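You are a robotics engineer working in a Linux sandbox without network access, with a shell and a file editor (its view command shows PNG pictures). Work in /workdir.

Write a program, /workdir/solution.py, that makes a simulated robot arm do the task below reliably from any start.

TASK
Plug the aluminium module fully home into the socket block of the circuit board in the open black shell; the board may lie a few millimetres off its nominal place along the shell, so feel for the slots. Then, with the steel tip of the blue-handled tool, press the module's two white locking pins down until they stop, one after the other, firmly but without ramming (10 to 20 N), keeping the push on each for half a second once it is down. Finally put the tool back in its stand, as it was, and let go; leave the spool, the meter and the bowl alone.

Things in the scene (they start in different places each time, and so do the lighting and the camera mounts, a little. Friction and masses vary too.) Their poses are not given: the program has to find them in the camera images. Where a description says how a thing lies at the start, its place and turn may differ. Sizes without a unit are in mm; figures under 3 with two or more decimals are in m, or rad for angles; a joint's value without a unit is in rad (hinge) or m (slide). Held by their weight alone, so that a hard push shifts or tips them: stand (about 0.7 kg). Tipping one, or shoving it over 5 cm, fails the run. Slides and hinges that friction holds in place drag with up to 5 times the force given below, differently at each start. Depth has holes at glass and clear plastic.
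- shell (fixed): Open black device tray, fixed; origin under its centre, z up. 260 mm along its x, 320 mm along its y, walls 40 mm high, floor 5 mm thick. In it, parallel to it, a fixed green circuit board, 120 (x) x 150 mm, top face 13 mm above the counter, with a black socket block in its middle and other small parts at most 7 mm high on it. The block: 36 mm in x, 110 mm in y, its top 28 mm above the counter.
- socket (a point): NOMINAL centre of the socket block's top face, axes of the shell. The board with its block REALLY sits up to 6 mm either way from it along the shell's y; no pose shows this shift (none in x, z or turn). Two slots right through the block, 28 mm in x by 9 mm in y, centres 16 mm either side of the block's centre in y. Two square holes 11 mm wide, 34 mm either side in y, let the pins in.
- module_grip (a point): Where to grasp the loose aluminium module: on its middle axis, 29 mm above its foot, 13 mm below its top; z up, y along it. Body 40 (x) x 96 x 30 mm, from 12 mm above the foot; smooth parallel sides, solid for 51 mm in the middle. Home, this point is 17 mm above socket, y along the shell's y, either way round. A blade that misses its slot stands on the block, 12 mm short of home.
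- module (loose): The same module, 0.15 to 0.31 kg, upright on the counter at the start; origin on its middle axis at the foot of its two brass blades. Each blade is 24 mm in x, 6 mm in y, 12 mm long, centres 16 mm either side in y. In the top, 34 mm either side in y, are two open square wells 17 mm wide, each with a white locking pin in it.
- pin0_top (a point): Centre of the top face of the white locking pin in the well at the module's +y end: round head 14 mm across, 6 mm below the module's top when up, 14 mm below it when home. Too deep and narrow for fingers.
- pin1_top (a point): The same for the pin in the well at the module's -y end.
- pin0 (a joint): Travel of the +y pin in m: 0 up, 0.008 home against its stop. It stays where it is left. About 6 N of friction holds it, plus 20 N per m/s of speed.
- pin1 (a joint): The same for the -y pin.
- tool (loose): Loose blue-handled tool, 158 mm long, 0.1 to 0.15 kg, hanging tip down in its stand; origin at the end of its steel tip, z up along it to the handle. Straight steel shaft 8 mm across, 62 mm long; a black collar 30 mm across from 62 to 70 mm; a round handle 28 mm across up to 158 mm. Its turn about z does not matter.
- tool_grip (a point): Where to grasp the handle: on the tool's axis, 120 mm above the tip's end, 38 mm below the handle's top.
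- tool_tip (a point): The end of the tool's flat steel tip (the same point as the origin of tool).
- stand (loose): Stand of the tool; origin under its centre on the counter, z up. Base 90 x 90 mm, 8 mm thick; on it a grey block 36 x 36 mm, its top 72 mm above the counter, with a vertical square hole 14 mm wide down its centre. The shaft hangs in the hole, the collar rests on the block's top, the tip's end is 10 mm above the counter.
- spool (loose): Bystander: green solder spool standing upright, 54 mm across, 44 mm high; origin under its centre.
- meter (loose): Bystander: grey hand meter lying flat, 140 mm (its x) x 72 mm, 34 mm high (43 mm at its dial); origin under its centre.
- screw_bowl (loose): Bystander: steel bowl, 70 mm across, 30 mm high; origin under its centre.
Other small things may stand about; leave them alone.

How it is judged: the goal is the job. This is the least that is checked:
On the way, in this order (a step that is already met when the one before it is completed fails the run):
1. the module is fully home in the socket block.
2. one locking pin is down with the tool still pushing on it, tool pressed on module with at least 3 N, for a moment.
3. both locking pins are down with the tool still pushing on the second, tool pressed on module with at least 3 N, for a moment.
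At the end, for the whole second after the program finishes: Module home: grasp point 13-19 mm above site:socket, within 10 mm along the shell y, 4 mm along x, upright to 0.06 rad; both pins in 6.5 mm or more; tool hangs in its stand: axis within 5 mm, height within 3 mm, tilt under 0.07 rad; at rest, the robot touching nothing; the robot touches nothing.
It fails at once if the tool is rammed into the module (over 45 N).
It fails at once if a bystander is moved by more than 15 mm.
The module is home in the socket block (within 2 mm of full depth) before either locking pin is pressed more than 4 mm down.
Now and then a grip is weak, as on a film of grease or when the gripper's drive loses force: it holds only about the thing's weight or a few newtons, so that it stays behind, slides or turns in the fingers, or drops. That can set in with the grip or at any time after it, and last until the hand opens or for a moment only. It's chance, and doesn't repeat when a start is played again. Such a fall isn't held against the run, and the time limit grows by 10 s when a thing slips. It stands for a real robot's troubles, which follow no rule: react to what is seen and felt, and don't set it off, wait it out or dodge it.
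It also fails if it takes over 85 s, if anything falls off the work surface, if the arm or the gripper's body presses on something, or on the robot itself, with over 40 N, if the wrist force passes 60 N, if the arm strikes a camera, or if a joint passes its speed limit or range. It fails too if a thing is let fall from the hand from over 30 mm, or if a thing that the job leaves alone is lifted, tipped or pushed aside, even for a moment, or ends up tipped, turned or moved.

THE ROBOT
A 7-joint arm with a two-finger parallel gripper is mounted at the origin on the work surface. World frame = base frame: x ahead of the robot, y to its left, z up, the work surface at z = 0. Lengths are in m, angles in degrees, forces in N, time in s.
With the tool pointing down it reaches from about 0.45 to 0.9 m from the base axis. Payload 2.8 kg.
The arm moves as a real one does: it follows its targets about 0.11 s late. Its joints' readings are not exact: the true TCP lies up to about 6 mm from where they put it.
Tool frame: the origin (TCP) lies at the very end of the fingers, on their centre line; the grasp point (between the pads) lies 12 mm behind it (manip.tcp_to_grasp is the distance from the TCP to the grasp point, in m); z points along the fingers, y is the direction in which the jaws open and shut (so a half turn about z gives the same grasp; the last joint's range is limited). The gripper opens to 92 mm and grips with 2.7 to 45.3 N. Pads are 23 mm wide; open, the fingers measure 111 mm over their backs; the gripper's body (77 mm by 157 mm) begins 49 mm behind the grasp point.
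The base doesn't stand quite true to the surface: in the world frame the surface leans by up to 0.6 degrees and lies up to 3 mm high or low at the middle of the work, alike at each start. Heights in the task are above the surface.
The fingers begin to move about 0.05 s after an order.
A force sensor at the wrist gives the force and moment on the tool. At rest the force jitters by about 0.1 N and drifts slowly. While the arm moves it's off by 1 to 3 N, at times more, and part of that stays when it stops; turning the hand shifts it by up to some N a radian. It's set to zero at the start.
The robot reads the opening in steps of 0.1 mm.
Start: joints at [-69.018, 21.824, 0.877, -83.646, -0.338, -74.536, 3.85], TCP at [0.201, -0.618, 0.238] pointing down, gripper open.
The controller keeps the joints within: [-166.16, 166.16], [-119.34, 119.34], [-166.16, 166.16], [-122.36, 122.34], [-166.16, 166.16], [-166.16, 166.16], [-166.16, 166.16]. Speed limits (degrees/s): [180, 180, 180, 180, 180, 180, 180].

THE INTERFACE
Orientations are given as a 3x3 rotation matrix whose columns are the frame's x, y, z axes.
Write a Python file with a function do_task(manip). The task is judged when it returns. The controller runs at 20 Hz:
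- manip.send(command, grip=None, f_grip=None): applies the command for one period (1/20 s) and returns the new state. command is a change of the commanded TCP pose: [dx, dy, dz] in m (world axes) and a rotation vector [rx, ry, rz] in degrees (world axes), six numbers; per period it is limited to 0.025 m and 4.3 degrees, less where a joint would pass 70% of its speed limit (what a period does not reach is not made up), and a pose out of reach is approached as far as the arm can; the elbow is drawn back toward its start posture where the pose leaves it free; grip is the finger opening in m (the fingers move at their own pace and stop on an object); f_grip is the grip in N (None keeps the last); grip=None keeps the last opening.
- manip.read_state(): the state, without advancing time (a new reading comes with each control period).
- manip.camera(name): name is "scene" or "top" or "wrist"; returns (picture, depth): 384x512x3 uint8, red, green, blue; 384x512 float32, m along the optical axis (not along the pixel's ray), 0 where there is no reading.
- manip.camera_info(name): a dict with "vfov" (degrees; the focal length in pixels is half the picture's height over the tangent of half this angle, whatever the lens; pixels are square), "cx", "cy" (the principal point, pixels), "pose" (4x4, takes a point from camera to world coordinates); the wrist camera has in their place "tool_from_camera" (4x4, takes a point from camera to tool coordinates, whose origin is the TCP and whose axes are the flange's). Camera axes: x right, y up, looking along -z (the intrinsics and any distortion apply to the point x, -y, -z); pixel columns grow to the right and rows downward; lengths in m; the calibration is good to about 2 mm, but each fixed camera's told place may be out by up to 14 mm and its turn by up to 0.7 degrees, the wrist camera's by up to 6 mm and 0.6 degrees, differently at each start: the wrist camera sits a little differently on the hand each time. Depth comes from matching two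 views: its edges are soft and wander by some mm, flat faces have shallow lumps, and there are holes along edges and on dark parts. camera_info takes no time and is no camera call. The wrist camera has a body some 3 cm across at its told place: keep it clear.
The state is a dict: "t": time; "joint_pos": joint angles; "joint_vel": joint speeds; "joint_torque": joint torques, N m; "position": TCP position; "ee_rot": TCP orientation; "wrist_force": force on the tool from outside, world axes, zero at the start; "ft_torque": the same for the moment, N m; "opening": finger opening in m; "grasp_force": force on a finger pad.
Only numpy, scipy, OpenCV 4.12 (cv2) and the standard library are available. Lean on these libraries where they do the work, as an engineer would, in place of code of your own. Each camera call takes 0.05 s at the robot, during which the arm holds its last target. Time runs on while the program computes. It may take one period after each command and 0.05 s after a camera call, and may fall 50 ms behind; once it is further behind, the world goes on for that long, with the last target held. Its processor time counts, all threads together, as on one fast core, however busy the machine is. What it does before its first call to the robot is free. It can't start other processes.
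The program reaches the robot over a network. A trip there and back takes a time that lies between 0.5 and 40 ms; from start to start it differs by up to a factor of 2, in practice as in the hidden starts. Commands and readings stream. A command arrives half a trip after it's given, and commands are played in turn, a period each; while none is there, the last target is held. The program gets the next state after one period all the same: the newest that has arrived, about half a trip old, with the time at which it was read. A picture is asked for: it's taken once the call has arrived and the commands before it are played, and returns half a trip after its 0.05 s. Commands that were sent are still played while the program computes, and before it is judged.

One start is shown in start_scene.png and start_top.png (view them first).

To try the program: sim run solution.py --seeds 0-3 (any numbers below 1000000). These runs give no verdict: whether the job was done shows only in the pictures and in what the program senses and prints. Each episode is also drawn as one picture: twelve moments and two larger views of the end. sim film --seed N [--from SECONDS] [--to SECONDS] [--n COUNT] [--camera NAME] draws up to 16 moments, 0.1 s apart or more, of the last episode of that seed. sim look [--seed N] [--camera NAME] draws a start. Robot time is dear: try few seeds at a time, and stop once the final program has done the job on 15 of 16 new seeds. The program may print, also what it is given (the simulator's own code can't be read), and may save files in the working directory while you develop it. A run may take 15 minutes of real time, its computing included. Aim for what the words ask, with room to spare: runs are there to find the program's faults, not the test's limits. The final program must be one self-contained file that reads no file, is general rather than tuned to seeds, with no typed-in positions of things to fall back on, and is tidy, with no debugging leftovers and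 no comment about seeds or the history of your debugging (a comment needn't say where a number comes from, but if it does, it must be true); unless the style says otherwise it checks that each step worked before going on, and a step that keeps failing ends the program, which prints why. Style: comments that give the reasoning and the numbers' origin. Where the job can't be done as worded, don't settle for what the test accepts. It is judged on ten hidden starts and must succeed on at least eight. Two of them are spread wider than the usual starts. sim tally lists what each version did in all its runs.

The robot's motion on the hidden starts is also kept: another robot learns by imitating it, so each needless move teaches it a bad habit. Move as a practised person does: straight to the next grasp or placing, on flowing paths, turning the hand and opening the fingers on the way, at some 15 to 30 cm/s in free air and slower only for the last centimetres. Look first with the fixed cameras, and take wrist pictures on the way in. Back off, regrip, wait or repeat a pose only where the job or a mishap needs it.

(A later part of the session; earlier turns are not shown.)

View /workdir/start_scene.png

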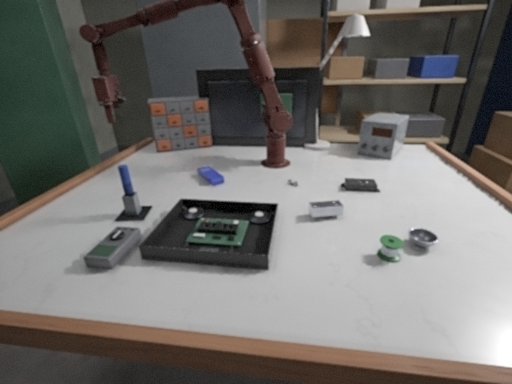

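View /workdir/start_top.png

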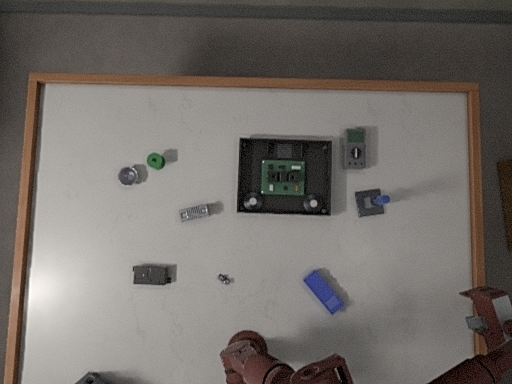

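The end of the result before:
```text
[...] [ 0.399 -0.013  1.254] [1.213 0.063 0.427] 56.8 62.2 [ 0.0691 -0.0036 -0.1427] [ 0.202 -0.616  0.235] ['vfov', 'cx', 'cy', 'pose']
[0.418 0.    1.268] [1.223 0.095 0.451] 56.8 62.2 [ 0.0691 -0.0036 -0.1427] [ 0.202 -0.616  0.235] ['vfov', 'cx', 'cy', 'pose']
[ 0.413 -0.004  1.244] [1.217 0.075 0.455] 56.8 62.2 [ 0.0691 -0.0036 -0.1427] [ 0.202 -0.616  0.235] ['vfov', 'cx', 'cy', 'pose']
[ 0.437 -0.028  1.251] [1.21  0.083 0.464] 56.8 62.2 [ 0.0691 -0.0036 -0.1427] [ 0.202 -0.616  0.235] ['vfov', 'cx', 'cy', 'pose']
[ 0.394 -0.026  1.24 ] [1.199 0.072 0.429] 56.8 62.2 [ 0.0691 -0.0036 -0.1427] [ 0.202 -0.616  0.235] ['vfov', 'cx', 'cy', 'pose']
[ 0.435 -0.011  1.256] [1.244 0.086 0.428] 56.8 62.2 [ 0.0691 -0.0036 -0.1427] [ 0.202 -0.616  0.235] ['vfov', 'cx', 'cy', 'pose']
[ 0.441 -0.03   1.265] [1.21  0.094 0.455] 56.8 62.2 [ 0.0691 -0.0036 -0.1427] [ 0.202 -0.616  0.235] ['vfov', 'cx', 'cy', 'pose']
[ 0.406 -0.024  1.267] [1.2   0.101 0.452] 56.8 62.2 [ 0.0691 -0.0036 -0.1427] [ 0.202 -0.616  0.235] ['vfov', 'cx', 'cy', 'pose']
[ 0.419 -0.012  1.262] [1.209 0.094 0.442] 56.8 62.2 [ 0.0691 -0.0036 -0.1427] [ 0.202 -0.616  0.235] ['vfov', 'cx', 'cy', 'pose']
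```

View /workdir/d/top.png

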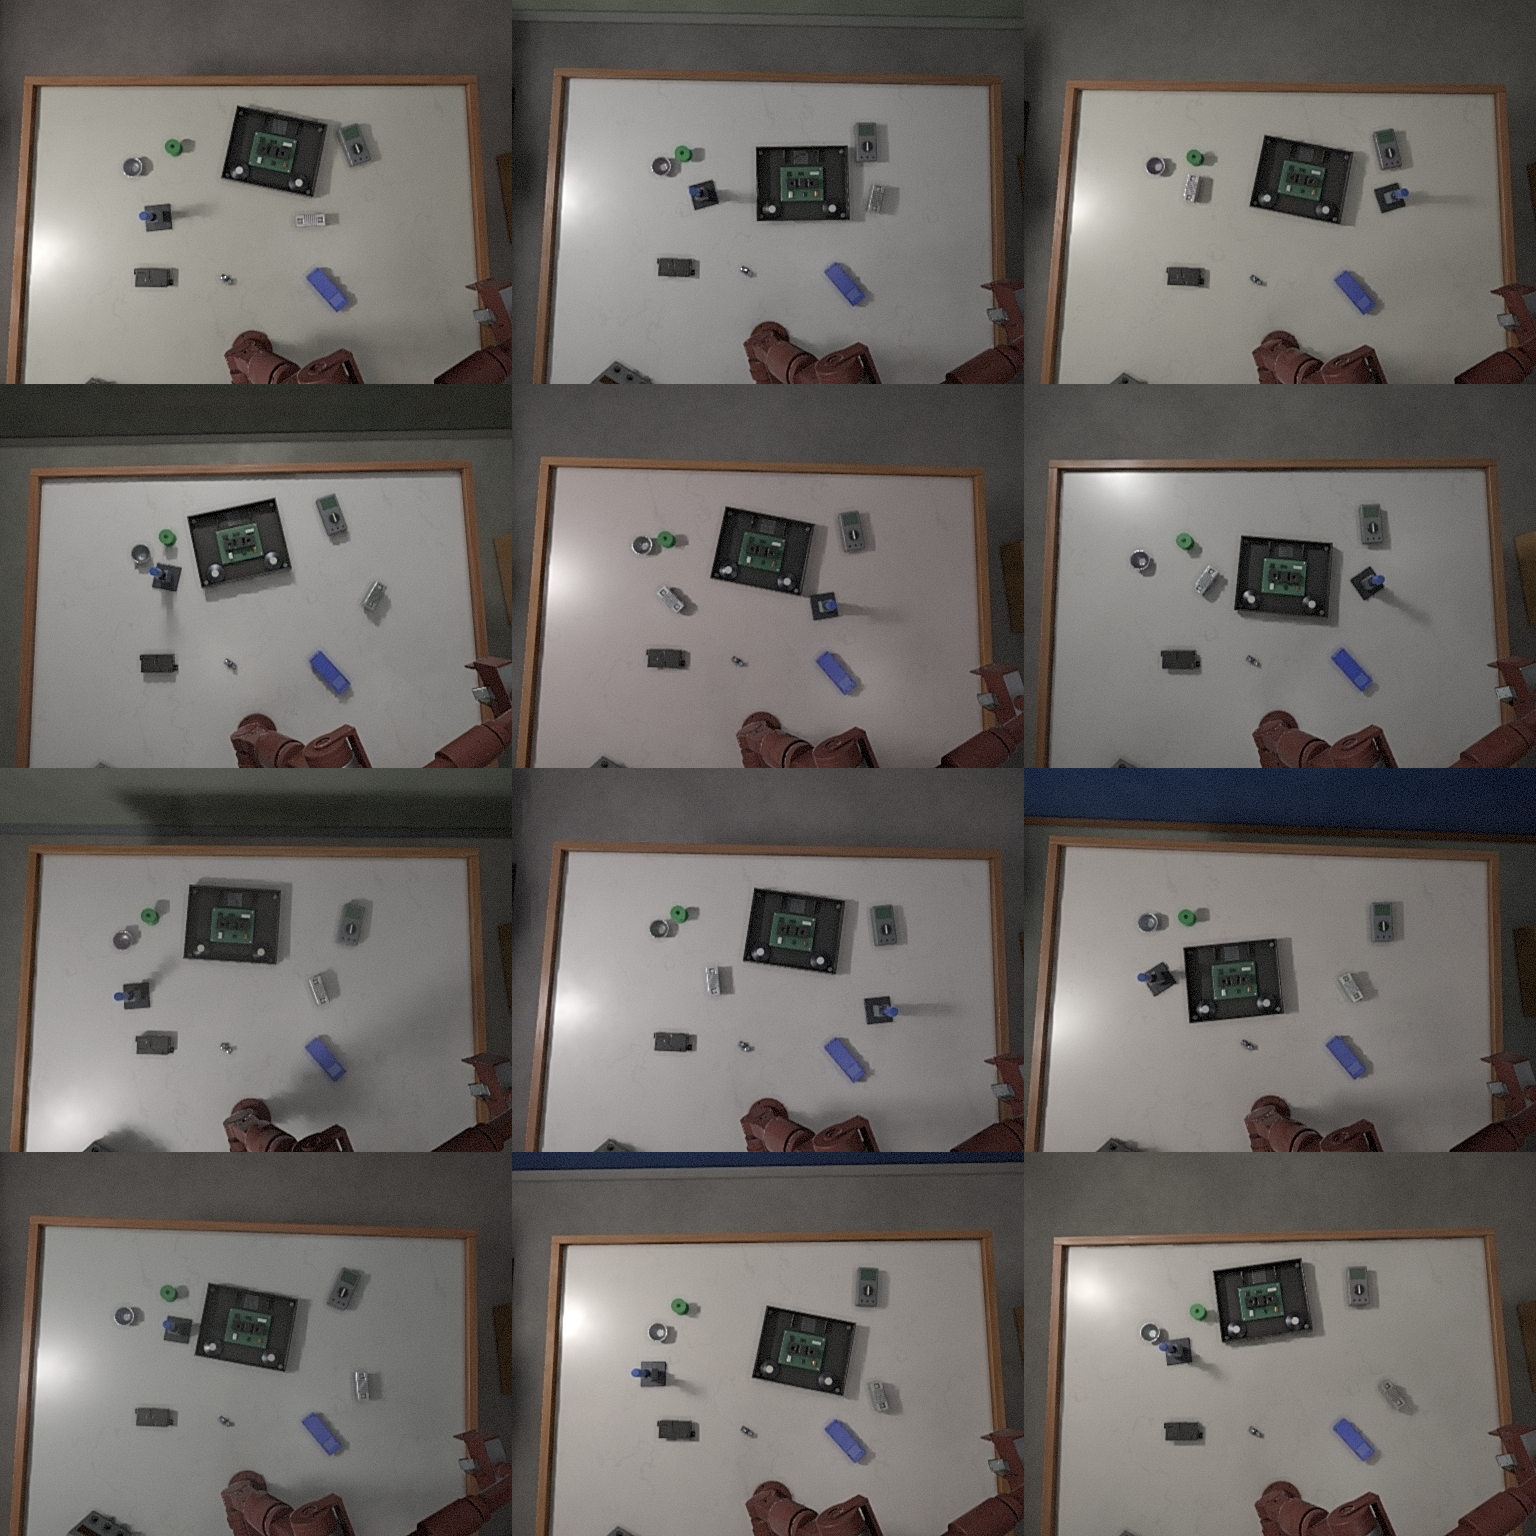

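```bash
cd /workdir; cat > util.py <<'E'
import pickle,numpy as np,cv2
np.set_printoptions(precision=4,suppress=True,linewidth=160)
def cloud(depth,info,pose):
    f=192/np.tan(np.radians(info['vfov'])/2)
    v,u=np.mgrid[:384,:512]
    P=np.stack([(u-info['cx'])/f*depth,-(v-info['cy'])/f*depth,-depth],-1)
    return P@pose[:3,:3].T+pose[:3,3]
def col(z,lo,hi,valid):
    im=cv2.applyColorMap(np.clip((z-lo)/(hi-lo)*255,0,255).astype(np.uint8),cv2.COLORMAP_TURBO); im[~valid]=0; return im
E
cat > v.py <<'E'
from util import *
rows=[]
for i in (0,3):
    d=pickle.load(open(f'd/cap{i}.pkl','rb'))
    r=[]
    for c in('top','scene'):
        (im,dp),info=d[c]; P=cloud(dp,info,info['pose'])
        r.append(cv2.resize(col(P[...,2],-.02,.07,dp>0)[60:330,60:460],None,fx=2,fy=2,interpolation=0))
    rows.append(np.hstack(r))
(im,dp),info=d['wrist']
rows.append(np.hstack([cv2.resize(im[:,:,::-1],(800,600)),cv2.resize(col(dp,0,.6,dp>0),(800,600))]))
cv2.imwrite('d/v.png',np.vstack(rows))
E
python3 v.py
```

View /workdir/d/v.png

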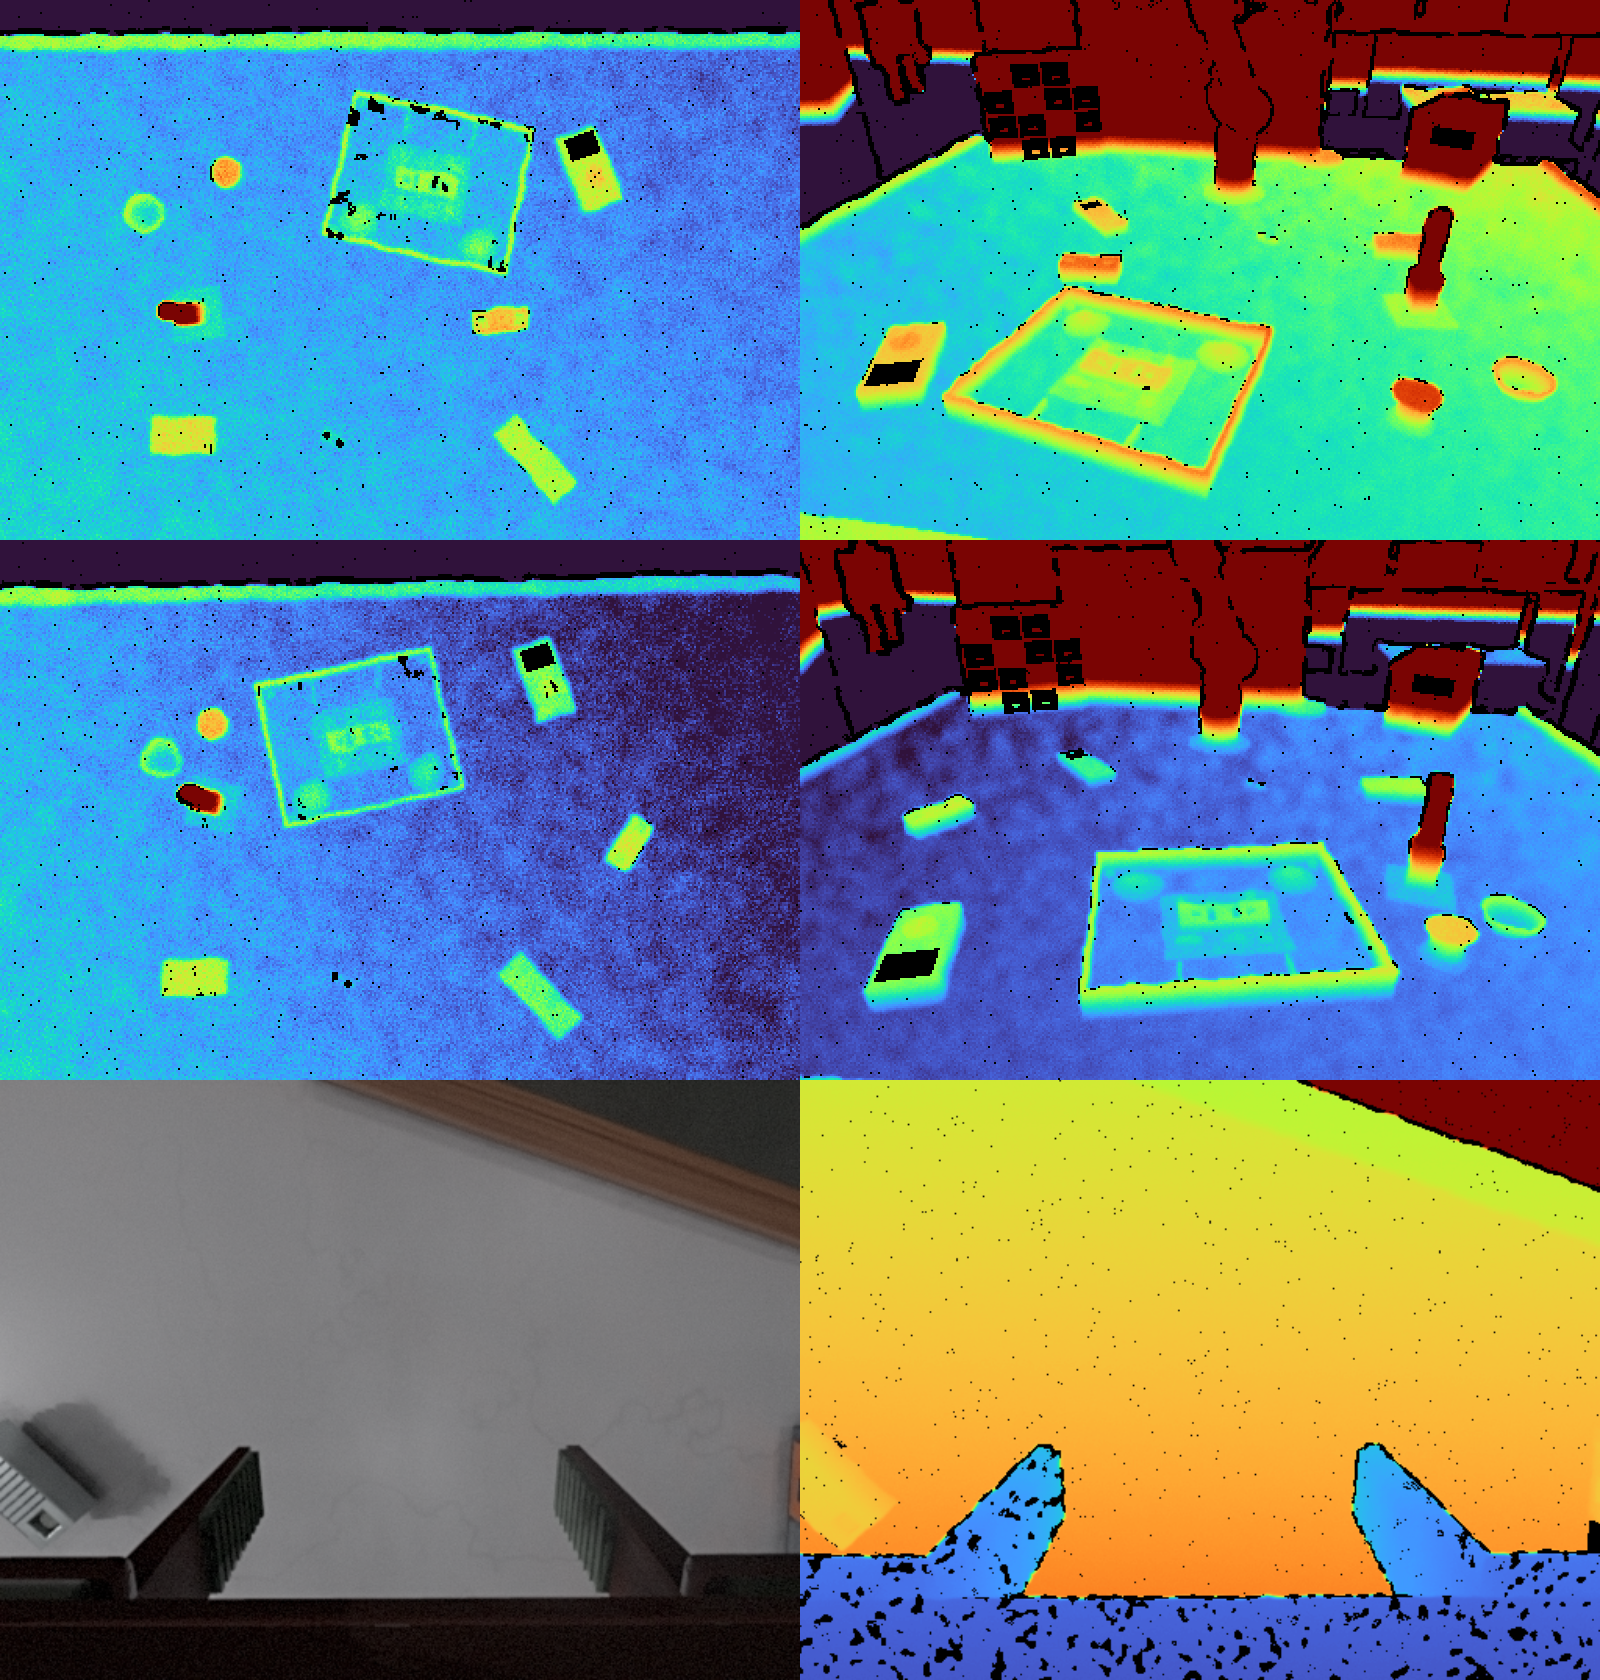

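```bash
cd /workdir; cat > v.py <<'E'
from util import *
D=[pickle.load(open(f'd/cap{i}.pkl','rb')) for i in range(12)]
r=[cv2.resize(d['wrist'][0][0][200:360,100:440,::-1],None,fx=1.5,fy=1.5,interpolation=cv2.INTER_CUBIC) for d in D]
im=np.vstack([np.hstack(r[i:i+3]) for i in range(0,12,3)])
cv2.imwrite('d/v.png',(255*(im/255.)**.6).astype(np.uint8))
for d in D:
    (im,dp),info=d['wrist']; P=cloud(dp,info,info['tool_from_camera'])
    m=(dp>0)&(P[...,2]<.01)&(P[...,2]>-.035)
    s=''
    for sg in(-1,1):
        Q=P[m&(sg*P[...,1]>0)]
        s+=str(np.percentile(Q[:,0],[2,98]).round(4)*1e3)+str(np.percentile(Q[:,1],[2,50,98]).round(4)*1e3)+str(np.percentile(Q[:,2],[99.5]).round(4)*1e3)+' | '
    print(s,d['st']['opening'], info['cx'])
import sys
d=D[0];(im,dp),info=d['wrist']; P=cloud(dp,info,info['tool_from_camera'])
m=(dp>0)&(P[...,2]<.02);Q=P[m]
can=np.zeros((700,1600,3),np.uint8)
for q,c in zip(Q,im[m]):
    if q[2]>-.055:
        cv2.circle(can,(int(500+q[1]*7000),int(550+q[2]*7000)),0,(255,255,255))
        cv2.circle(can,(int(1300+q[0]*7000),int(550+q[2]*7000)),0,(255,255,0) if q[1]>0 else (0,0,255))
for x in (500-320,500+320,1300): cv2.line(can,(x,0),(x,700),(0,120,0))
cv2.line(can,(0,550),(1600,550),(0,120,0))
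cv2.imwrite('d/v2.png',can)
E
python3 v.py
```

View /workdir/d/v.png

View /workdir/d/v2.png

```text
[-21.8   8.5][-57.8 -44.  -43.1][5.9] | [-18.9   8.9][47.1 47.9 61.7][7.6] |  0.09158999999999999 261.690701634984
[-16.1  12.2][-60.2 -45.6 -44.7][5.] | [-17.   12.1][45.2 46.1 59.6][5.6] |  0.09158999999999999 261.690701634984
[-12.2  12.7][-62.8 -45.8 -45. ][7.1] | [-8.9 13.3][45.2 46.  55.6][8.6] |  0.09158999999999999 261.690701634984
[-22.7   9.2][-68.7 -50.  -49.2][7.4] | [-24.4   9.7][41.1 42.  58.8][8.3] |  0.09158999999999999 261.690701634984
[-21.9   7.3][-59.6 -45.3 -44.4][5.9] | [-25.4   7.1][46.  46.8 62.4][8.2] |  0.09158999999999999 261.690701634984
[-8.8 16.1][-57.6 -44.4 -43.7][7.3] | [-8.4 15.6][46.5 47.4 62.1][4.8] |  0.09158999999999999 261.690701634984
[-24.9  11.5][-61.4 -44.1 -43.3][8.] | [-17.8  11.7][47.  47.8 61.6][4.6] |  0.09158999999999999 261.690701634984
[-13.9  11.4][-62.1 -47.7 -47. ][6.7] | [-12.  12.][43.3 44.2 57.7][5.9] |  0.09158999999999999 261.690701634984
[-18.8  10.6][-67.6 -48.  -47.2][4.3] | [-19.9  10.2][43.  43.7 57.2][5.1] |  0.09158999999999999 261.690701634984
[-18.   8.][-61.3 -49.6 -48.6][6.8] | [-15.9   8.6][41.4 42.1 55.4][6.4] |  0.09158999999999999 261.690701634984
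[-28.6   6.8][-57.  -44.4 -43.5][7.1] | [-20.4   7.1][46.8 47.6 60. ][7.1] |  0.09158999999999999 261.690701634984
[-16.6  11.6][-62.2 -43.6 -42.7][6.7] | [-17.2  11.8][47.6 48.4 60.7][7.4] |  0.09158999999999999 261.690701634984
```

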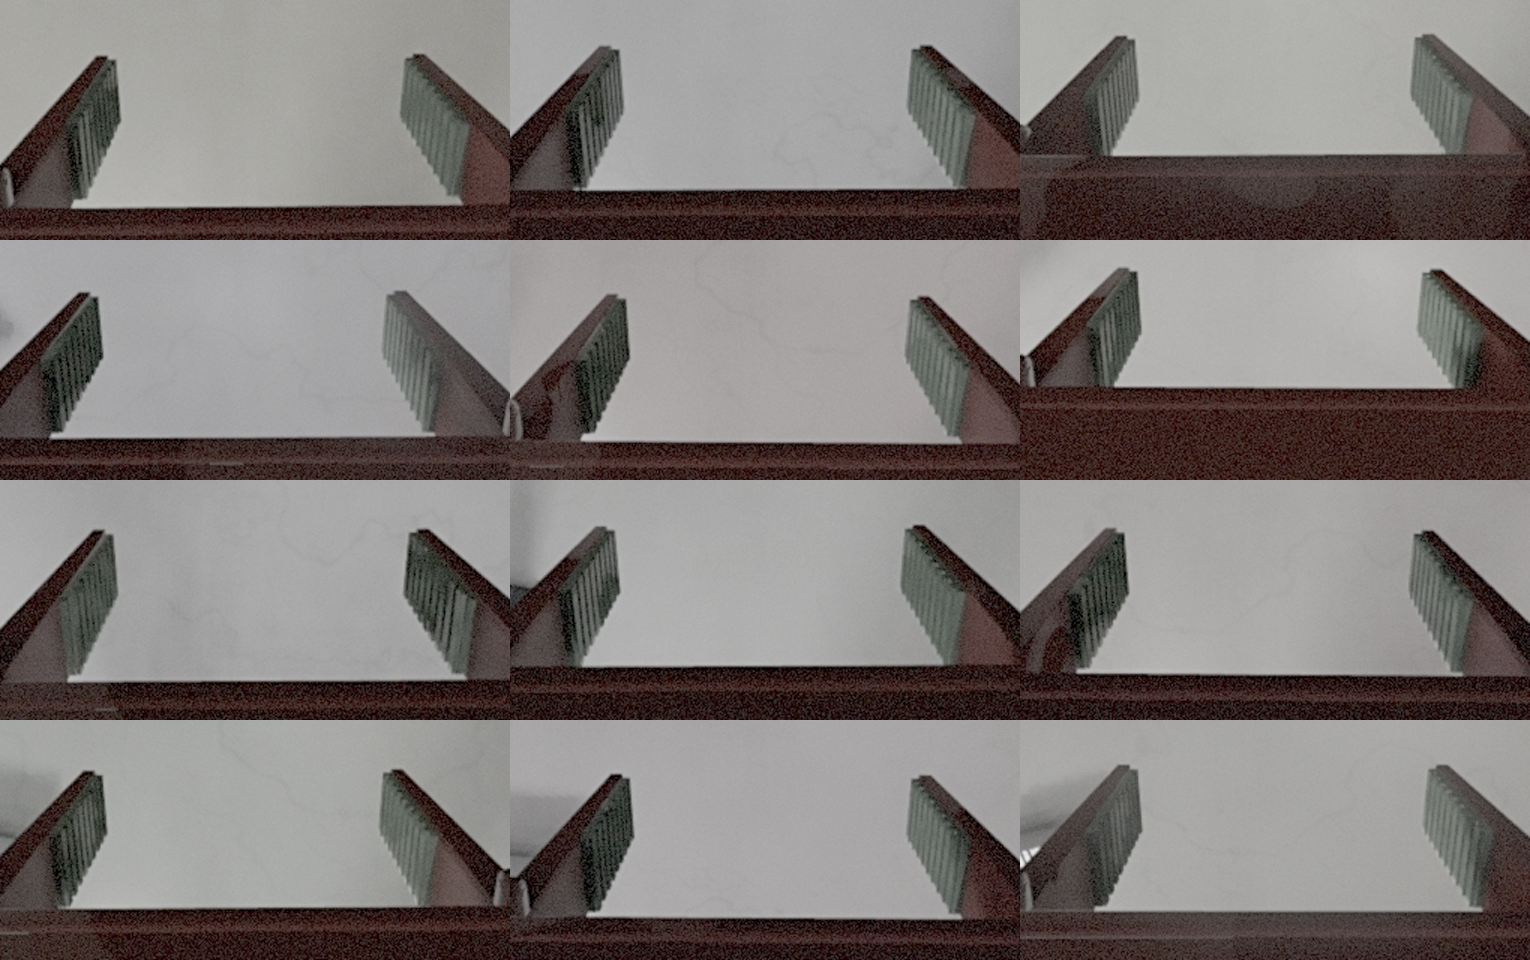

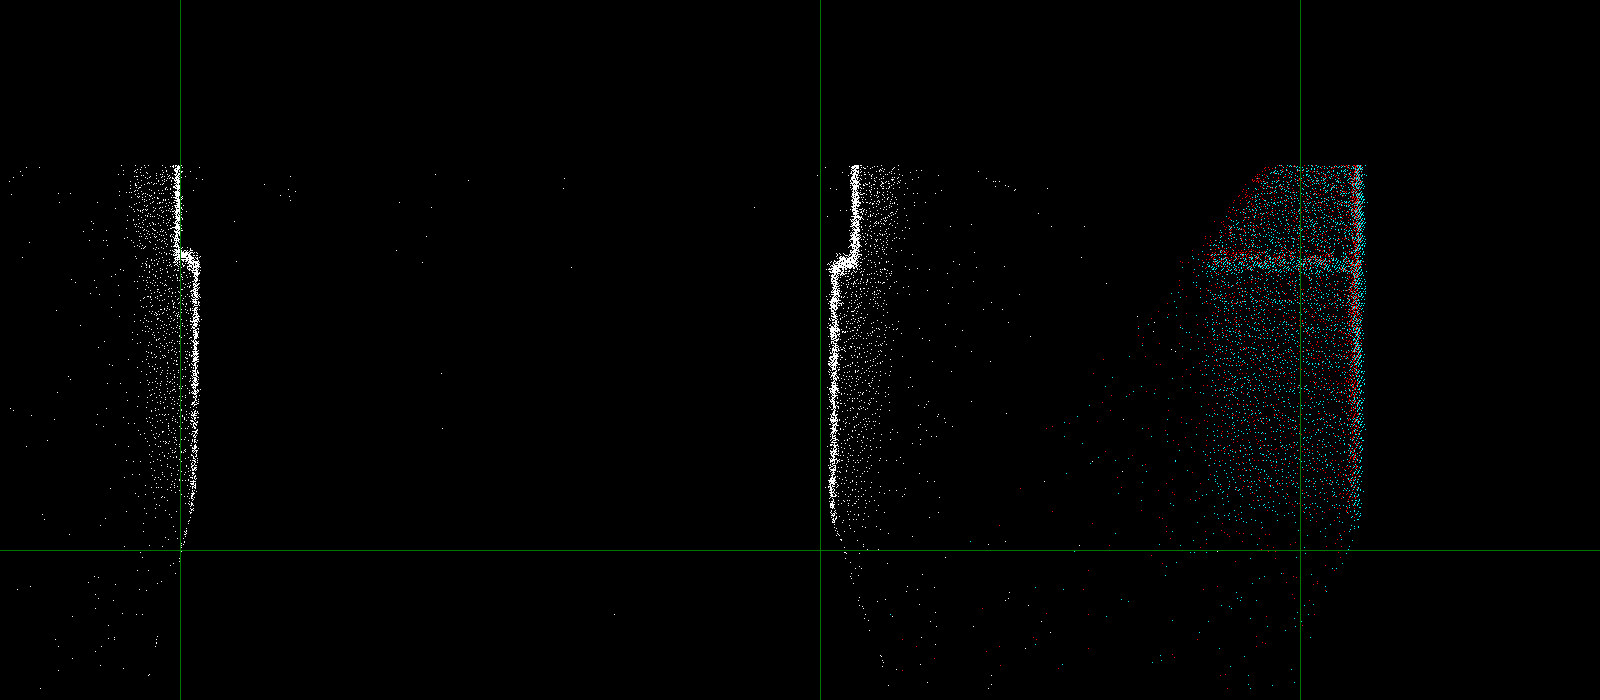

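```bash
cd /workdir; cat > p1.py <<'E'
import cv2
import numpy as np
from scipy.spatial.transform import Rotation as Rot
cv2.setNumThreads(1)

class Lens:
    def __init__(self, info):
        self.f = 192 / np.tan(np.radians(info["vfov"]) / 2)
        self.cx, self.cy = info["cx"], info["cy"]
        v, u = np.mgrid[:384, :512].astype(np.float32)
        self.rays = np.stack([(u - self.cx) / self.f, (self.cy - v) / self.f, -np.ones_like(u)], -1).astype(np.float32)
    def cloud(self, depth, pose):
        return cv2.transform(self.rays * depth[..., None], pose[:3].astype(np.float32))

def fit_plane(pts, bands):
    A = np.c_[pts[:, :2], np.ones(len(pts))].astype(float)
    plane = np.array([0, 0, np.median(pts[:, 2])])
    for band in bands:
        near = np.abs(A @ plane - pts[:, 2]) < band
        plane = np.linalg.lstsq(A[near], pts[near, 2], rcond=None)[0]
    return plane

def blobs(mask, least):
    n, lab, stats, _ = cv2.connectedComponentsWithStats(mask.astype(np.uint8))
    for i in range(1, n):
        if stats[i, 4] >= least:
            x, y, w, h = stats[i, :4]
            r, c = np.nonzero(lab[y:y + h, x:x + w] == i)
            yield r + y, c + x

def rectangle(xy):
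    c, (w, h), a = cv2.minAreaRect(np.float32(xy * 1000))
    a = np.radians(a)
    if h > w: w, h, a = h, w, a + np.pi / 2
    return np.array(c) / 1000, w / 1000, h / 1000, a

def survey(img, depth, info, dbg=False):
    lens = Lens(info)
    pose = info["pose"]
    depth = cv2.medianBlur(depth, 3)
    P = lens.cloud(depth, pose)
    work = (depth > 0) & (P[..., 0] > .2) & (P[..., 0] < 1) & (np.abs(P[..., 1]) < .65) & (np.abs(P[..., 2]) < .25)
    sub = P[::4, ::4][work[::4, ::4]]
    plane = fit_plane(sub, (.025, .012, .006))
    H = P[..., 2] - P[..., 0] * plane[0] - P[..., 1] * plane[1] - plane[2]
    rgb = cv2.blur(img, (3, 3)).astype(np.float32)
    r, g, b = rgb[..., 0], rgb[..., 1], rgb[..., 2]
    white = np.median(g[::4, ::4][work[::4, ::4]])
    for rc in blobs(work & (H > .022)&(H<.06), 40):
        c, L, W, a = rectangle(P[rc][:, :2])
        if dbg: print('  blob', c.round(3), round(L, 3), round(W, 3), round(np.degrees(a)), 'h %.3f'%np.median(H[rc]), (np.median(rgb[rc], 0) / white).round(2))
    for rc in blobs(work & (g > 1.25 * r) & (g > 1.1 * b)&(H<.025), 150):
        c, L, W, a = rectangle(P[rc][:, :2])
        if dbg: print('  green', c.round(3), round(L, 3), round(W, 3), round(np.degrees(a)), 'h %.3f'%np.median(H[rc]), len(rc[0]))
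    for rc in blobs(work & (b > 1.4 * r) & (H > .09), 10):
        if dbg: print('  blue', np.median(P[rc], 0), np.percentile(H[rc], [50, 90]), len(rc[0]))
    print(plane)
E
cat > v.py <<'E'
from util import *
from p1 import *
D=[pickle.load(open(f'd/cap{i}.pkl','rb')) for i in range(12)]
for d in D[:12]:
    (im,dp),info=d['top']; survey(im,dp,info,True)
R=[]
for d in D:
    (im,dp),info=d['wrist']; P=cloud(dp,info,info['tool_from_camera'])
    Q=P[(dp>0)&(P[...,2]<-.008)&(P[...,2]>-.055)]
    row=[]
    for sg in(-1,1):
        F=Q[sg*Q[:,1]>0.02]
        pad=F[F[:,2]>-.032]
        y=np.median(pad[:,1]); 
        o=sg*(F[:,1]-y)
        xf=np.median(F[(o>.004)&(o<.008)&(F[:,0]>0),0])
        st=F[(o>.001)&(o<.002)&(F[:,0]<xf-.003)&(F[:,0]>xf-.017)&(F[:,2]<-.03)]
        row+=[xf,y,np.median(st[:,2])]
    R.append(row)
R=np.array(R)*1e3; print(R.round(2)); print(R.mean(0), R.std(0)); print(R[:,3:]-R[:,:3])
E
python3 v.py
```

```text
  blob [0.947 0.215] 0.869 0.03 90 h 0.024 [0.82 0.59 0.44]
  blob [ 0.941 -0.434] 0.431 0.025 89 h 0.024 [0.71 0.51 0.38]
  blob [ 0.819 -0.075] 0.257 0.016 78 h 0.028 [0.35 0.34 0.33]
  blob [ 0.779 -0.237] 0.063 0.026 60 h 0.029 [0.25 0.25 0.24]
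  blob [ 0.706 -0.36 ] 0.14 0.075 21 h 0.034 [0.55 0.56 0.55]
  blob [ 0.631 -0.229] 0.235 0.057 154 h 0.027 [0.36 0.36 0.34]
  blob [0.708 0.273] 0.052 0.051 141 h 0.042 [0.5  0.78 0.53]
  blob [ 0.696 -0.037] 0.033 0.029 168 h 0.024 [0.29 0.31 0.29]
  blob [ 0.685 -0.095] 0.068 0.04 77 h 0.026 [0.29 0.31 0.3 ]
  blob [0.652 0.435] 0.053 0.017 149 h 0.024 [0.79 0.79 0.78]
  blob [ 0.564 -0.042] 0.068 0.009 77 h 0.024 [0.38 0.37 0.34]
  blob [0.455 0.331] 0.06 0.034 126 h 0.040 [0.48 0.5  0.5 ]
  blob [ 0.446 -0.198] 0.095 0.044 89 h 0.037 [0.94 0.92 0.92]
  blob [0.259 0.341] 0.102 0.059 91 h 0.029 [0.5  0.5  0.49]
  blob [ 0.228 -0.238] 0.106 0.051 41 h 0.027 [0.5  0.56 0.99]
  green [ 0.715 -0.051] 0.159 0.086 123 h 0.013 421
  green [ 0.644 -0.077] 0.087 0.047 74 h 0.013 260
  blue [0.4622 0.322  0.1663] [0.1645 0.1674] 60
[-0.0069  0.0071  0.0027]
  blob [0.939 0.603] 0.091 0.025 92 h 0.024 [0.78 0.59 0.46]
  blob [0.932 0.5  ] 0.089 0.027 87 h 0.024 [0.76 0.57 0.45]
  blob [0.935 0.344] 0.202 0.023 91 h 0.024 [0.7  0.53 0.41]
  blob [0.934 0.154] 0.169 0.028 89 h 0.024 [0.67 0.5  0.38]
  blob [ 0.939 -0.003] 0.125 0.028 94 h 0.024 [0.64 0.48 0.37]
  blob [ 0.935 -0.361] 0.575 0.029 90 h 0.025 [0.59 0.46 0.36]
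  blob [ 0.701 -0.334] 0.143 0.071 3 h 0.034 [0.55 0.55 0.56]
  blob [0.652 0.311] 0.059 0.054 82 h 0.041 [0.51 0.84 0.57]
  blob [ 0.677 -0.006] 0.117 0.011 95 h 0.026 [0.62 0.62 0.61]
  blob [ 0.638 -0.232] 0.238 0.119 44 h 0.027 [0.39 0.39 0.38]
  blob [ 0.554 -0.074] 0.039 0.034 15 h 0.026 [0.29 0.32 0.3 ]
  blob [ 0.555 -0.135] 0.067 0.035 91 h 0.026 [0.28 0.3  0.29]
  blob [ 0.506 -0.37 ] 0.097 0.048 167 h 0.039 [0.66 0.67 0.66]
  blob [0.507 0.239] 0.049 0.042 95 h 0.038 [0.41 0.42 0.44]
  blob [ 0.424 -0.027] 0.076 0.009 88 h 0.028 [0.23 0.23 0.23]
  blob [0.249 0.326] 0.109 0.062 91 h 0.027 [0.41 0.4  0.4 ]
  blob [ 0.226 -0.249] 0.104 0.05 41 h 0.028 [0.48 0.52 0.89]
  green [ 0.554 -0.117] 0.153 0.124 94 h 0.013 590
  green [ 0.513 -0.117] 0.078 0.049 91 h 0.011 248
  blue [0.5046 0.2332 0.165 ] [0.1614 0.1669] 76
[-0.0071 -0.0027  0.0078]
  blob [0.929 0.162] 0.976 0.032 89 h 0.025 [0.76 0.56 0.42]
  blob [ 0.92  -0.492] 0.316 0.027 90 h 0.024 [0.63 0.46 0.34]
  blob [ 0.696 -0.371] 0.14 0.076 9 h 0.033 [0.53 0.53 0.52]
  blob [ 0.703 -0.09 ] 0.327 0.04 82 h 0.027 [0.36 0.36 0.33]
  blob [0.666 0.32 ] 0.052 0.048 46 h 0.043 [0.51 0.79 0.54]
  blob [ 0.579 -0.226] 0.149 0.012 170 h 0.025 [0.43 0.43 0.41]
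  blob [0.549 0.321] 0.102 0.048 169 h 0.038 [0.99 0.96 0.96]
  blob [ 0.589 -0.045] 0.072 0.037 80 h 0.026 [0.3  0.32 0.3 ]
  blob [ 0.578 -0.104] 0.035 0.032 172 h 0.024 [0.29 0.32 0.3 ]
  blob [ 0.52  -0.372] 0.046 0.025 21 h 0.039 [0.66 0.68 0.69]
  blob [0.245 0.341] 0.108 0.059 86 h 0.029 [0.4  0.39 0.39]
  blob [ 0.22  -0.226] 0.083 0.048 39 h 0.027 [0.46 0.5  0.9 ]
  green [ 0.585 -0.071] 0.155 0.123 80 h 0.014 497
  green [ 0.543 -0.063] 0.07 0.041 80 h 0.014 200
  blue [ 0.5203 -0.3737  0.1463] [0.1625 0.168 ] 89
[-0.0086  0.0061 -0.0095]
  blob [ 0.926 -0.485] 0.328 0.028 90 h 0.025 [0.73 0.52 0.4 ]
  blob [ 0.925 -0.125] 0.377 0.027 90 h 0.024 [0.88 0.67 0.54]
  blob [0.925 0.094] 0.039 0.021 80 h 0.024 [0.96 0.75 0.63]
  blob [0.925 0.324] 0.39 0.025 90 h 0.024 [0.9  0.68 0.56]
  blob [0.922 0.612] 0.071 0.028 89 h 0.026 [0.89 0.67 0.53]
  blob [ 0.75  -0.266] 0.139 0.073 18 h 0.033 [0.6  0.61 0.61]
  blob [0.722 0.082] 0.325 0.129 101 h 0.027 [0.4  0.39 0.39]
  blob [0.68  0.324] 0.055 0.05 180 h 0.042 [0.5  0.78 0.53]
  blob [0.662 0.029] 0.033 0.031 11 h 0.024 [0.38 0.41 0.38]
  blob [0.649 0.088] 0.065 0.041 103 h 0.025 [0.37 0.4  0.38]
  blob [ 0.588 -0.091] 0.131 0.066 154 h 0.025 [0.4  0.4  0.39]
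  blob [0.544 0.33 ] 0.051 0.047 77 h 0.039 [0.36 0.37 0.39]
  blob [0.506 0.161] 0.074 0.011 98 h 0.024 [0.29 0.29 0.29]
  blob [ 0.456 -0.402] 0.099 0.047 147 h 0.040 [0.6  0.61 0.59]
  blob [0.241 0.354] 0.107 0.06 89 h 0.029 [0.33 0.32 0.31]
  blob [ 0.221 -0.215] 0.086 0.051 44 h 0.027 [0.39 0.46 0.88]
  green [0.612 0.051] 0.124 0.048 101 h 0.012 285
  blue [0.5373 0.3223 0.1636] [0.166  0.1679] 56
[-0.0071  0.0161 -0.0038]
  blob [0.946 0.344] 0.61 0.028 90 h 0.024 [0.93 0.69 0.51]
  blob [ 0.946 -0.305] 0.689 0.03 90 h 0.024 [0.77 0.56 0.41]
  blob [ 0.765 -0.007] 0.245 0.018 81 h 0.028 [0.4  0.37 0.37]
  blob [ 0.714 -0.308] 0.142 0.075 9 h 0.033 [0.59 0.58 0.58]
  blob [ 0.727 -0.161] 0.052 0.03 36 h 0.025 [0.42 0.4  0.4 ]
  blob [0.674 0.349] 0.054 0.048 89 h 0.041 [0.55 0.85 0.6 ]
  blob [0.655 0.451] 0.055 0.021 171 h 0.024 [0.77 0.75 0.76]
  blob [ 0.647 -0.151] 0.077 0.012 169 h 0.025 [0.41 0.4  0.4 ]
  blob [0.646 0.049] 0.044 0.032 165 h 0.025 [0.31 0.34 0.32]
  blob [0.638 0.013] 0.036 0.028 1 h 0.025 [0.31 0.33 0.31]
  blob [ 0.633 -0.026] 0.039 0.035 1 h 0.025 [0.29 0.31 0.3 ]
  blob [0.555 0.166] 0.094 0.054 35 h 0.025 [0.32 0.3  0.29]
  blob [ 0.503 -0.124] 0.048 0.023 142 h 0.025 [0.36 0.34 0.34]
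  blob [0.462 0.323] 0.101 0.046 42 h 0.039 [0.99 0.98 0.99]
  blob [ 0.452 -0.213] 0.043 0.042 91 h 0.040 [0.62 0.64 0.67]
  blob [0.263 0.335] 0.107 0.06 88 h 0.028 [0.43 0.42 0.42]
  blob [ 0.23 -0.24] 0.115 0.052 39 h 0.027 [0.54 0.59 1.02]
  green [0.636 0.007] 0.153 0.125 79 h 0.013 820
  blue [ 0.4455 -0.2067  0.1668] [0.1574 0.1666] 89
[0.0002 0.0078 0.0109]
  blob [0.942 0.559] 0.18 0.029 92 h 0.025 [1.23 1.11 1.05]
  blob [0.938 0.278] 0.369 0.029 89 h 0.025 [0.92 0.73 0.61]
  blob [ 0.931 -0.282] 0.736 0.028 90 h 0.025 [0.7  0.52 0.4 ]
  blob [ 0.709 -0.338] 0.14 0.072 2 h 0.033 [0.6  0.61 0.61]
  blob [0.659 0.321] 0.055 0.052 31 h 0.043 [0.65 0.94 0.7 ]
  blob [0.665 0.074] 0.059 0.012 79 h 0.026 [0.44 0.44 0.43]
  blob [ 0.624 -0.168] 0.128 0.06 43 h 0.027 [0.42 0.42 0.42]
  blob [0.6   0.492] 0.055 0.021 165 h 0.024 [0.5  0.48 0.53]
  blob [0.53  0.135] 0.168 0.012 174 h 0.026 [0.46 0.47 0.46]
  blob [0.521 0.246] 0.096 0.045 144 h 0.038 [0.9  0.93 0.93]
  blob [ 0.504 -0.181] 0.094 0.011 178 h 0.026 [0.38 0.38 0.37]
  blob [0.533 0.011] 0.035 0.032 88 h 0.025 [0.34 0.38 0.35]
  blob [ 0.526 -0.049] 0.063 0.036 82 h 0.026 [0.32 0.35 0.33]
  blob [ 0.502 -0.311] 0.054 0.03 173 h 0.040 [0.49 0.5  0.52]
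  blob [ 0.223 -0.233] 0.095 0.053 44 h 0.027 [0.38 0.46 0.95]
  blob [0.252 0.339] 0.107 0.061 88 h 0.029 [0.34 0.34 0.34]
  green [ 0.526 -0.028] 0.164 0.133 83 h 0.013 1122
  blue [ 0.4952 -0.3122  0.1427] [0.1527 0.166 ] 99
[-0.0053  0.0055 -0.0057]
  blob [0.928 0.401] 0.253 0.024 90 h 0.024 [0.77 0.56 0.4 ]
  blob [0.925 0.605] 0.091 0.022 92 h 0.025 [0.78 0.56 0.4 ]
  blob [0.929 0.15 ] 0.228 0.026 91 h 0.024 [0.76 0.56 0.42]
  blob [ 0.928 -0.035] 0.128 0.024 88 h 0.024 [0.75 0.57 0.43]
  blob [ 0.93  -0.157] 0.09 0.022 94 h 0.023 [0.72 0.53 0.4 ]
  blob [ 0.931 -0.292] 0.153 0.029 91 h 0.024 [0.71 0.53 0.4 ]
  blob [ 0.932 -0.517] 0.261 0.026 91 h 0.024 [0.66 0.48 0.34]
  blob [0.747 0.067] 0.322 0.105 87 h 0.028 [0.38 0.37 0.36]
  blob [ 0.669 -0.348] 0.137 0.074 169 h 0.034 [0.58 0.59 0.59]
  blob [0.69  0.358] 0.052 0.051 88 h 0.043 [0.51 0.78 0.55]
  blob [0.612 0.228] 0.151 0.037 11 h 0.026 [0.44 0.43 0.42]
  blob [0.664 0.066] 0.105 0.039 91 h 0.026 [0.32 0.33 0.32]
  blob [ 0.436 -0.237] 0.096 0.046 24 h 0.039 [0.84 0.84 0.84]
  blob [0.41  0.406] 0.06 0.048 91 h 0.036 [0.47 0.47 0.48]
  blob [0.242 0.328] 0.113 0.061 90 h 0.028 [0.53 0.52 0.51]
  blob [ 0.222 -0.244] 0.099 0.052 41 h 0.028 [0.53 0.57 0.91]
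  green [0.687 0.098] 0.146 0.074 133 h 0.012 208
  green [0.622 0.064] 0.068 0.032 87 h 0.013 164
  blue [0.4098 0.3959 0.1671] [0.1664 0.1686] 47
[-0.0023 -0.0031  0.0028]
  blob [0.932 0.372] 0.555 0.025 90 h 0.025 [0.75 0.57 0.45]
  blob [ 0.935 -0.046] 0.261 0.028 90 h 0.024 [0.7  0.53 0.43]
  blob [ 0.938 -0.251] 0.113 0.026 92 h 0.024 [0.66 0.49 0.39]
  blob [ 0.937 -0.401] 0.18 0.027 90 h 0.025 [0.62 0.46 0.36]
  blob [ 0.938 -0.574] 0.151 0.023 92 h 0.024 [0.59 0.43 0.33]
  blob [0.779 0.02 ] 0.095 0.014 83 h 0.028 [0.24 0.23 0.23]
  blob [ 0.757 -0.163] 0.179 0.023 79 h 0.028 [0.31 0.3  0.3 ]
  blob [ 0.674 -0.389] 0.139 0.076 8 h 0.033 [0.49 0.51 0.51]
  blob [0.692 0.332] 0.059 0.05 47 h 0.042 [0.54 0.85 0.6 ]
  blob [ 0.679 -0.242] 0.08 0.01 171 h 0.025 [0.42 0.41 0.41]
  blob [ 0.641 -0.072] 0.108 0.038 83 h 0.025 [0.29 0.31 0.3 ]
  blob [ 0.564 -0.225] 0.14 0.017 170 h 0.025 [0.33 0.33 0.33]
  blob [0.458 0.196] 0.096 0.045 11 h 0.039 [0.9  0.9  0.92]
  blob [ 0.375 -0.38 ] 0.053 0.044 92 h 0.038 [0.5  0.51 0.54]
  blob [0.25  0.328] 0.11 0.063 92 h 0.029 [0.47 0.46 0.46]
  blob [ 0.225 -0.244] 0.112 0.054 43 h 0.027 [0.53 0.57 0.99]
  green [ 0.669 -0.045] 0.16 0.084 128 h 0.013 372
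  green [ 0.601 -0.075] 0.075 0.044 86 h 0.013 231
  blue [ 0.3767 -0.3671  0.1494] [0.1525 0.1677] 110
[ 0.0038  0.0043 -0.0031]
  blob [0.938 0.218] 0.862 0.031 90 h 0.024 [0.73 0.55 0.41]
  blob [ 0.934 -0.442] 0.416 0.028 89 h 0.025 [0.63 0.47 0.36]
  blob [ 0.682 -0.383] 0.141 0.076 4 h 0.034 [0.55 0.56 0.57]
  blob [0.678 0.304] 0.054 0.053 92 h 0.041 [0.49 0.82 0.55]
  blob [0.599 0.059] 0.142 0.014 91 h 0.025 [0.48 0.47 0.45]
  blob [0.499 0.276] 0.242 0.109 156 h 0.028 [0.31 0.3  0.3 ]
  blob [0.459 0.398] 0.059 0.054 148 h 0.041 [0.43 0.43 0.43]
  blob [ 0.447 -0.274] 0.101 0.045 34 h 0.039 [0.88 0.9  0.88]
  blob [0.463 0.131] 0.105 0.036 97 h 0.025 [0.34 0.36 0.34]
  blob [0.332 0.273] 0.047 0.022 28 h 0.028 [0.41 0.4  0.38]
  blob [0.327 0.192] 0.072 0.007 98 h 0.026 [0.36 0.34 0.33]
  blob [ 0.225 -0.246] 0.108 0.049 44 h 0.027 [0.51 0.55 0.96]
  green [0.467 0.125] 0.15 0.119 96 h 0.013 541
  green [0.421 0.124] 0.071 0.042 97 h 0.013 224
  blue [0.4617 0.3916 0.1692] [0.1634 0.1675] 45
[-0.0056  0.0048  0.0064]
  blob [0.935 0.516] 0.267 0.027 90 h 0.024 [0.9  0.66 0.52]
  blob [0.934 0.094] 0.55 0.03 90 h 0.025 [0.82 0.6  0.46]
  blob [ 0.932 -0.221] 0.057 0.022 91 h 0.023 [0.78 0.57 0.43]
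  blob [ 0.93  -0.453] 0.392 0.028 89 h 0.024 [0.69 0.5  0.38]
  blob [ 0.717 -0.322] 0.142 0.072 155 h 0.033 [0.56 0.55 0.57]
  blob [0.577 0.021] 0.329 0.257 82 h 0.026 [0.37 0.37 0.36]
  blob [0.688 0.301] 0.054 0.052 171 h 0.043 [0.57 0.81 0.61]
  blob [0.557 0.267] 0.06 0.044 128 h 0.040 [0.39 0.41 0.41]
  blob [0.571 0.017] 0.105 0.038 83 h 0.024 [0.33 0.35 0.34]
  blob [ 0.374 -0.388] 0.1 0.05 8 h 0.039 [0.79 0.79 0.8 ]
  blob [0.25  0.339] 0.102 0.059 89 h 0.028 [0.54 0.54 0.53]
  blob [ 0.223 -0.234] 0.102 0.054 41 h 0.028 [0.56 0.6  0.98]
  green [0.529 0.018] 0.067 0.035 80 h 0.014 154
  blue [0.5585 0.2592 0.1663] [0.1652 0.1671] 51
[-0.0074  0.0147  0.0013]
  blob [ 0.919 -0.201] 0.69 0.028 91 h 0.024 [0.73 0.53 0.38]
  blob [ 0.918 -0.62 ] 0.057 0.026 90 h 0.024 [0.66 0.48 0.34]
  blob [0.916 0.412] 0.471 0.031 89 h 0.024 [0.88 0.66 0.5 ]
  blob [ 0.731 -0.346] 0.143 0.077 174 h 0.033 [0.52 0.52 0.52]
  blob [0.667 0.327] 0.054 0.05 43 h 0.041 [0.57 0.85 0.61]
  blob [ 0.568 -0.185] 0.405 0.203 42 h 0.027 [0.39 0.38 0.37]
  blob [0.568 0.421] 0.052 0.018 15 h 0.024 [0.57 0.56 0.57]
  blob [ 0.511 -0.092] 0.071 0.039 74 h 0.026 [0.31 0.34 0.31]
  blob [ 0.5   -0.148] 0.035 0.032 180 h 0.025 [0.3  0.33 0.31]
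  blob [0.426 0.423] 0.054 0.042 90 h 0.041 [0.39 0.4  0.41]
  blob [ 0.346 -0.374] 0.096 0.047 10 h 0.039 [0.71 0.7  0.69]
  blob [0.234 0.331] 0.109 0.062 85 h 0.028 [0.39 0.38 0.37]
  blob [ 0.219 -0.233] 0.087 0.048 45 h 0.027 [0.52 0.57 0.94]
  green [ 0.537 -0.091] 0.157 0.082 119 h 0.012 364
  green [ 0.463 -0.109] 0.076 0.042 79 h 0.013 209
  blue [0.4243 0.4078 0.1641] [0.1582 0.1659] 78
[-0.0119  0.004   0.0093]
  blob [ 0.949 -0.157] 0.983 0.031 90 h 0.024 [0.81 0.6  0.45]
  blob [0.949 0.395] 0.105 0.025 85 h 0.024 [0.99 0.77 0.63]
  blob [0.95  0.548] 0.203 0.027 90 h 0.024 [1.09 0.88 0.75]
  blob [0.819 0.07 ] 0.329 0.094 104 h 0.027 [0.5  0.49 0.47]
  blob [ 0.756 -0.288] 0.136 0.074 2 h 0.033 [0.65 0.64 0.63]
  blob [ 0.68  -0.109] 0.157 0.026 1 h 0.025 [0.47 0.46 0.44]
  blob [0.71  0.097] 0.044 0.028 179 h 0.025 [0.33 0.35 0.33]
  blob [0.716 0.038] 0.066 0.035 95 h 0.025 [0.33 0.35 0.33]
  blob [0.683 0.285] 0.051 0.051 0 h 0.042 [0.66 0.97 0.69]
  blob [0.584 0.12 ] 0.206 0.073 75 h 0.026 [0.34 0.33 0.31]
  blob [0.555 0.37 ] 0.074 0.048 29 h 0.040 [0.52 0.51 0.52]
  blob [ 0.369 -0.387] 0.102 0.046 33 h 0.039 [0.72 0.7  0.68]
  blob [ 0.228 -0.238] 0.121 0.053 42 h 0.027 [0.51 0.56 1.01]
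  blob [0.268 0.34 ] 0.11 0.059 86 h 0.028 [0.39 0.38 0.36]
  green [0.736 0.09 ] 0.162 0.087 141 h 0.013 338
  green [0.673 0.042] 0.089 0.047 96 h 0.013 254
  blue [0.5397 0.3546 0.1658] [0.1638 0.166 ] 43
[-0.0024  0.0043  0.0017]
[[  8.06 -43.86 -47.44   8.52  47.88 -41.07]
 [ 11.84 -45.49 -42.88  11.82  46.03 -42.1 ]
 [ 12.4  -45.68 -35.5   12.95  45.91 -34.98]
 [  8.87 -49.95 -41.12   9.41  41.93 -40.55]
 [  6.95 -45.28 -39.06   6.81  46.78 -39.3 ]
 [ 15.79 -44.33 -37.21  15.32  47.42 -37.07]
 [ 11.22 -44.03 -44.83  11.42  47.74 -43.84]
 [ 11.1  -47.67 -41.51  11.74  44.19 -41.36]
 [ 10.31 -47.93 -41.21   9.93  43.69 -41.85]
 [  7.76 -49.5  -38.21   8.23  42.1  -36.79]
 [  6.61 -44.28 -37.14   6.69  47.59 -37.86]
 [ 11.2  -43.51 -41.51  11.3   48.3  -41.51]]
[ 10.1761 -45.959  -40.6367  10.3453  45.7977 -39.857 ] [2.5385 2.1534 3.2885 2.4571 2.1769 2.5345]
[[ 0.4643 91.7432  6.3703]
 [-0.0193 91.5231  0.7872]
 [ 0.556  91.5818  0.5148]
 [ 0.5422 91.883   0.5711]
 [-0.1413 92.0615 -0.2372]
 [-0.4671 91.7535  0.1465]
 [ 0.1988 91.7711  0.9856]
 [ 0.6374 91.8549  0.155 ]
 [-0.3829 91.624  -0.6407]
 [ 0.4655 91.6071  1.4187]
 [ 0.0784 91.8632 -0.7179]
 [ 0.0982 91.8141  0.0023]]
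```

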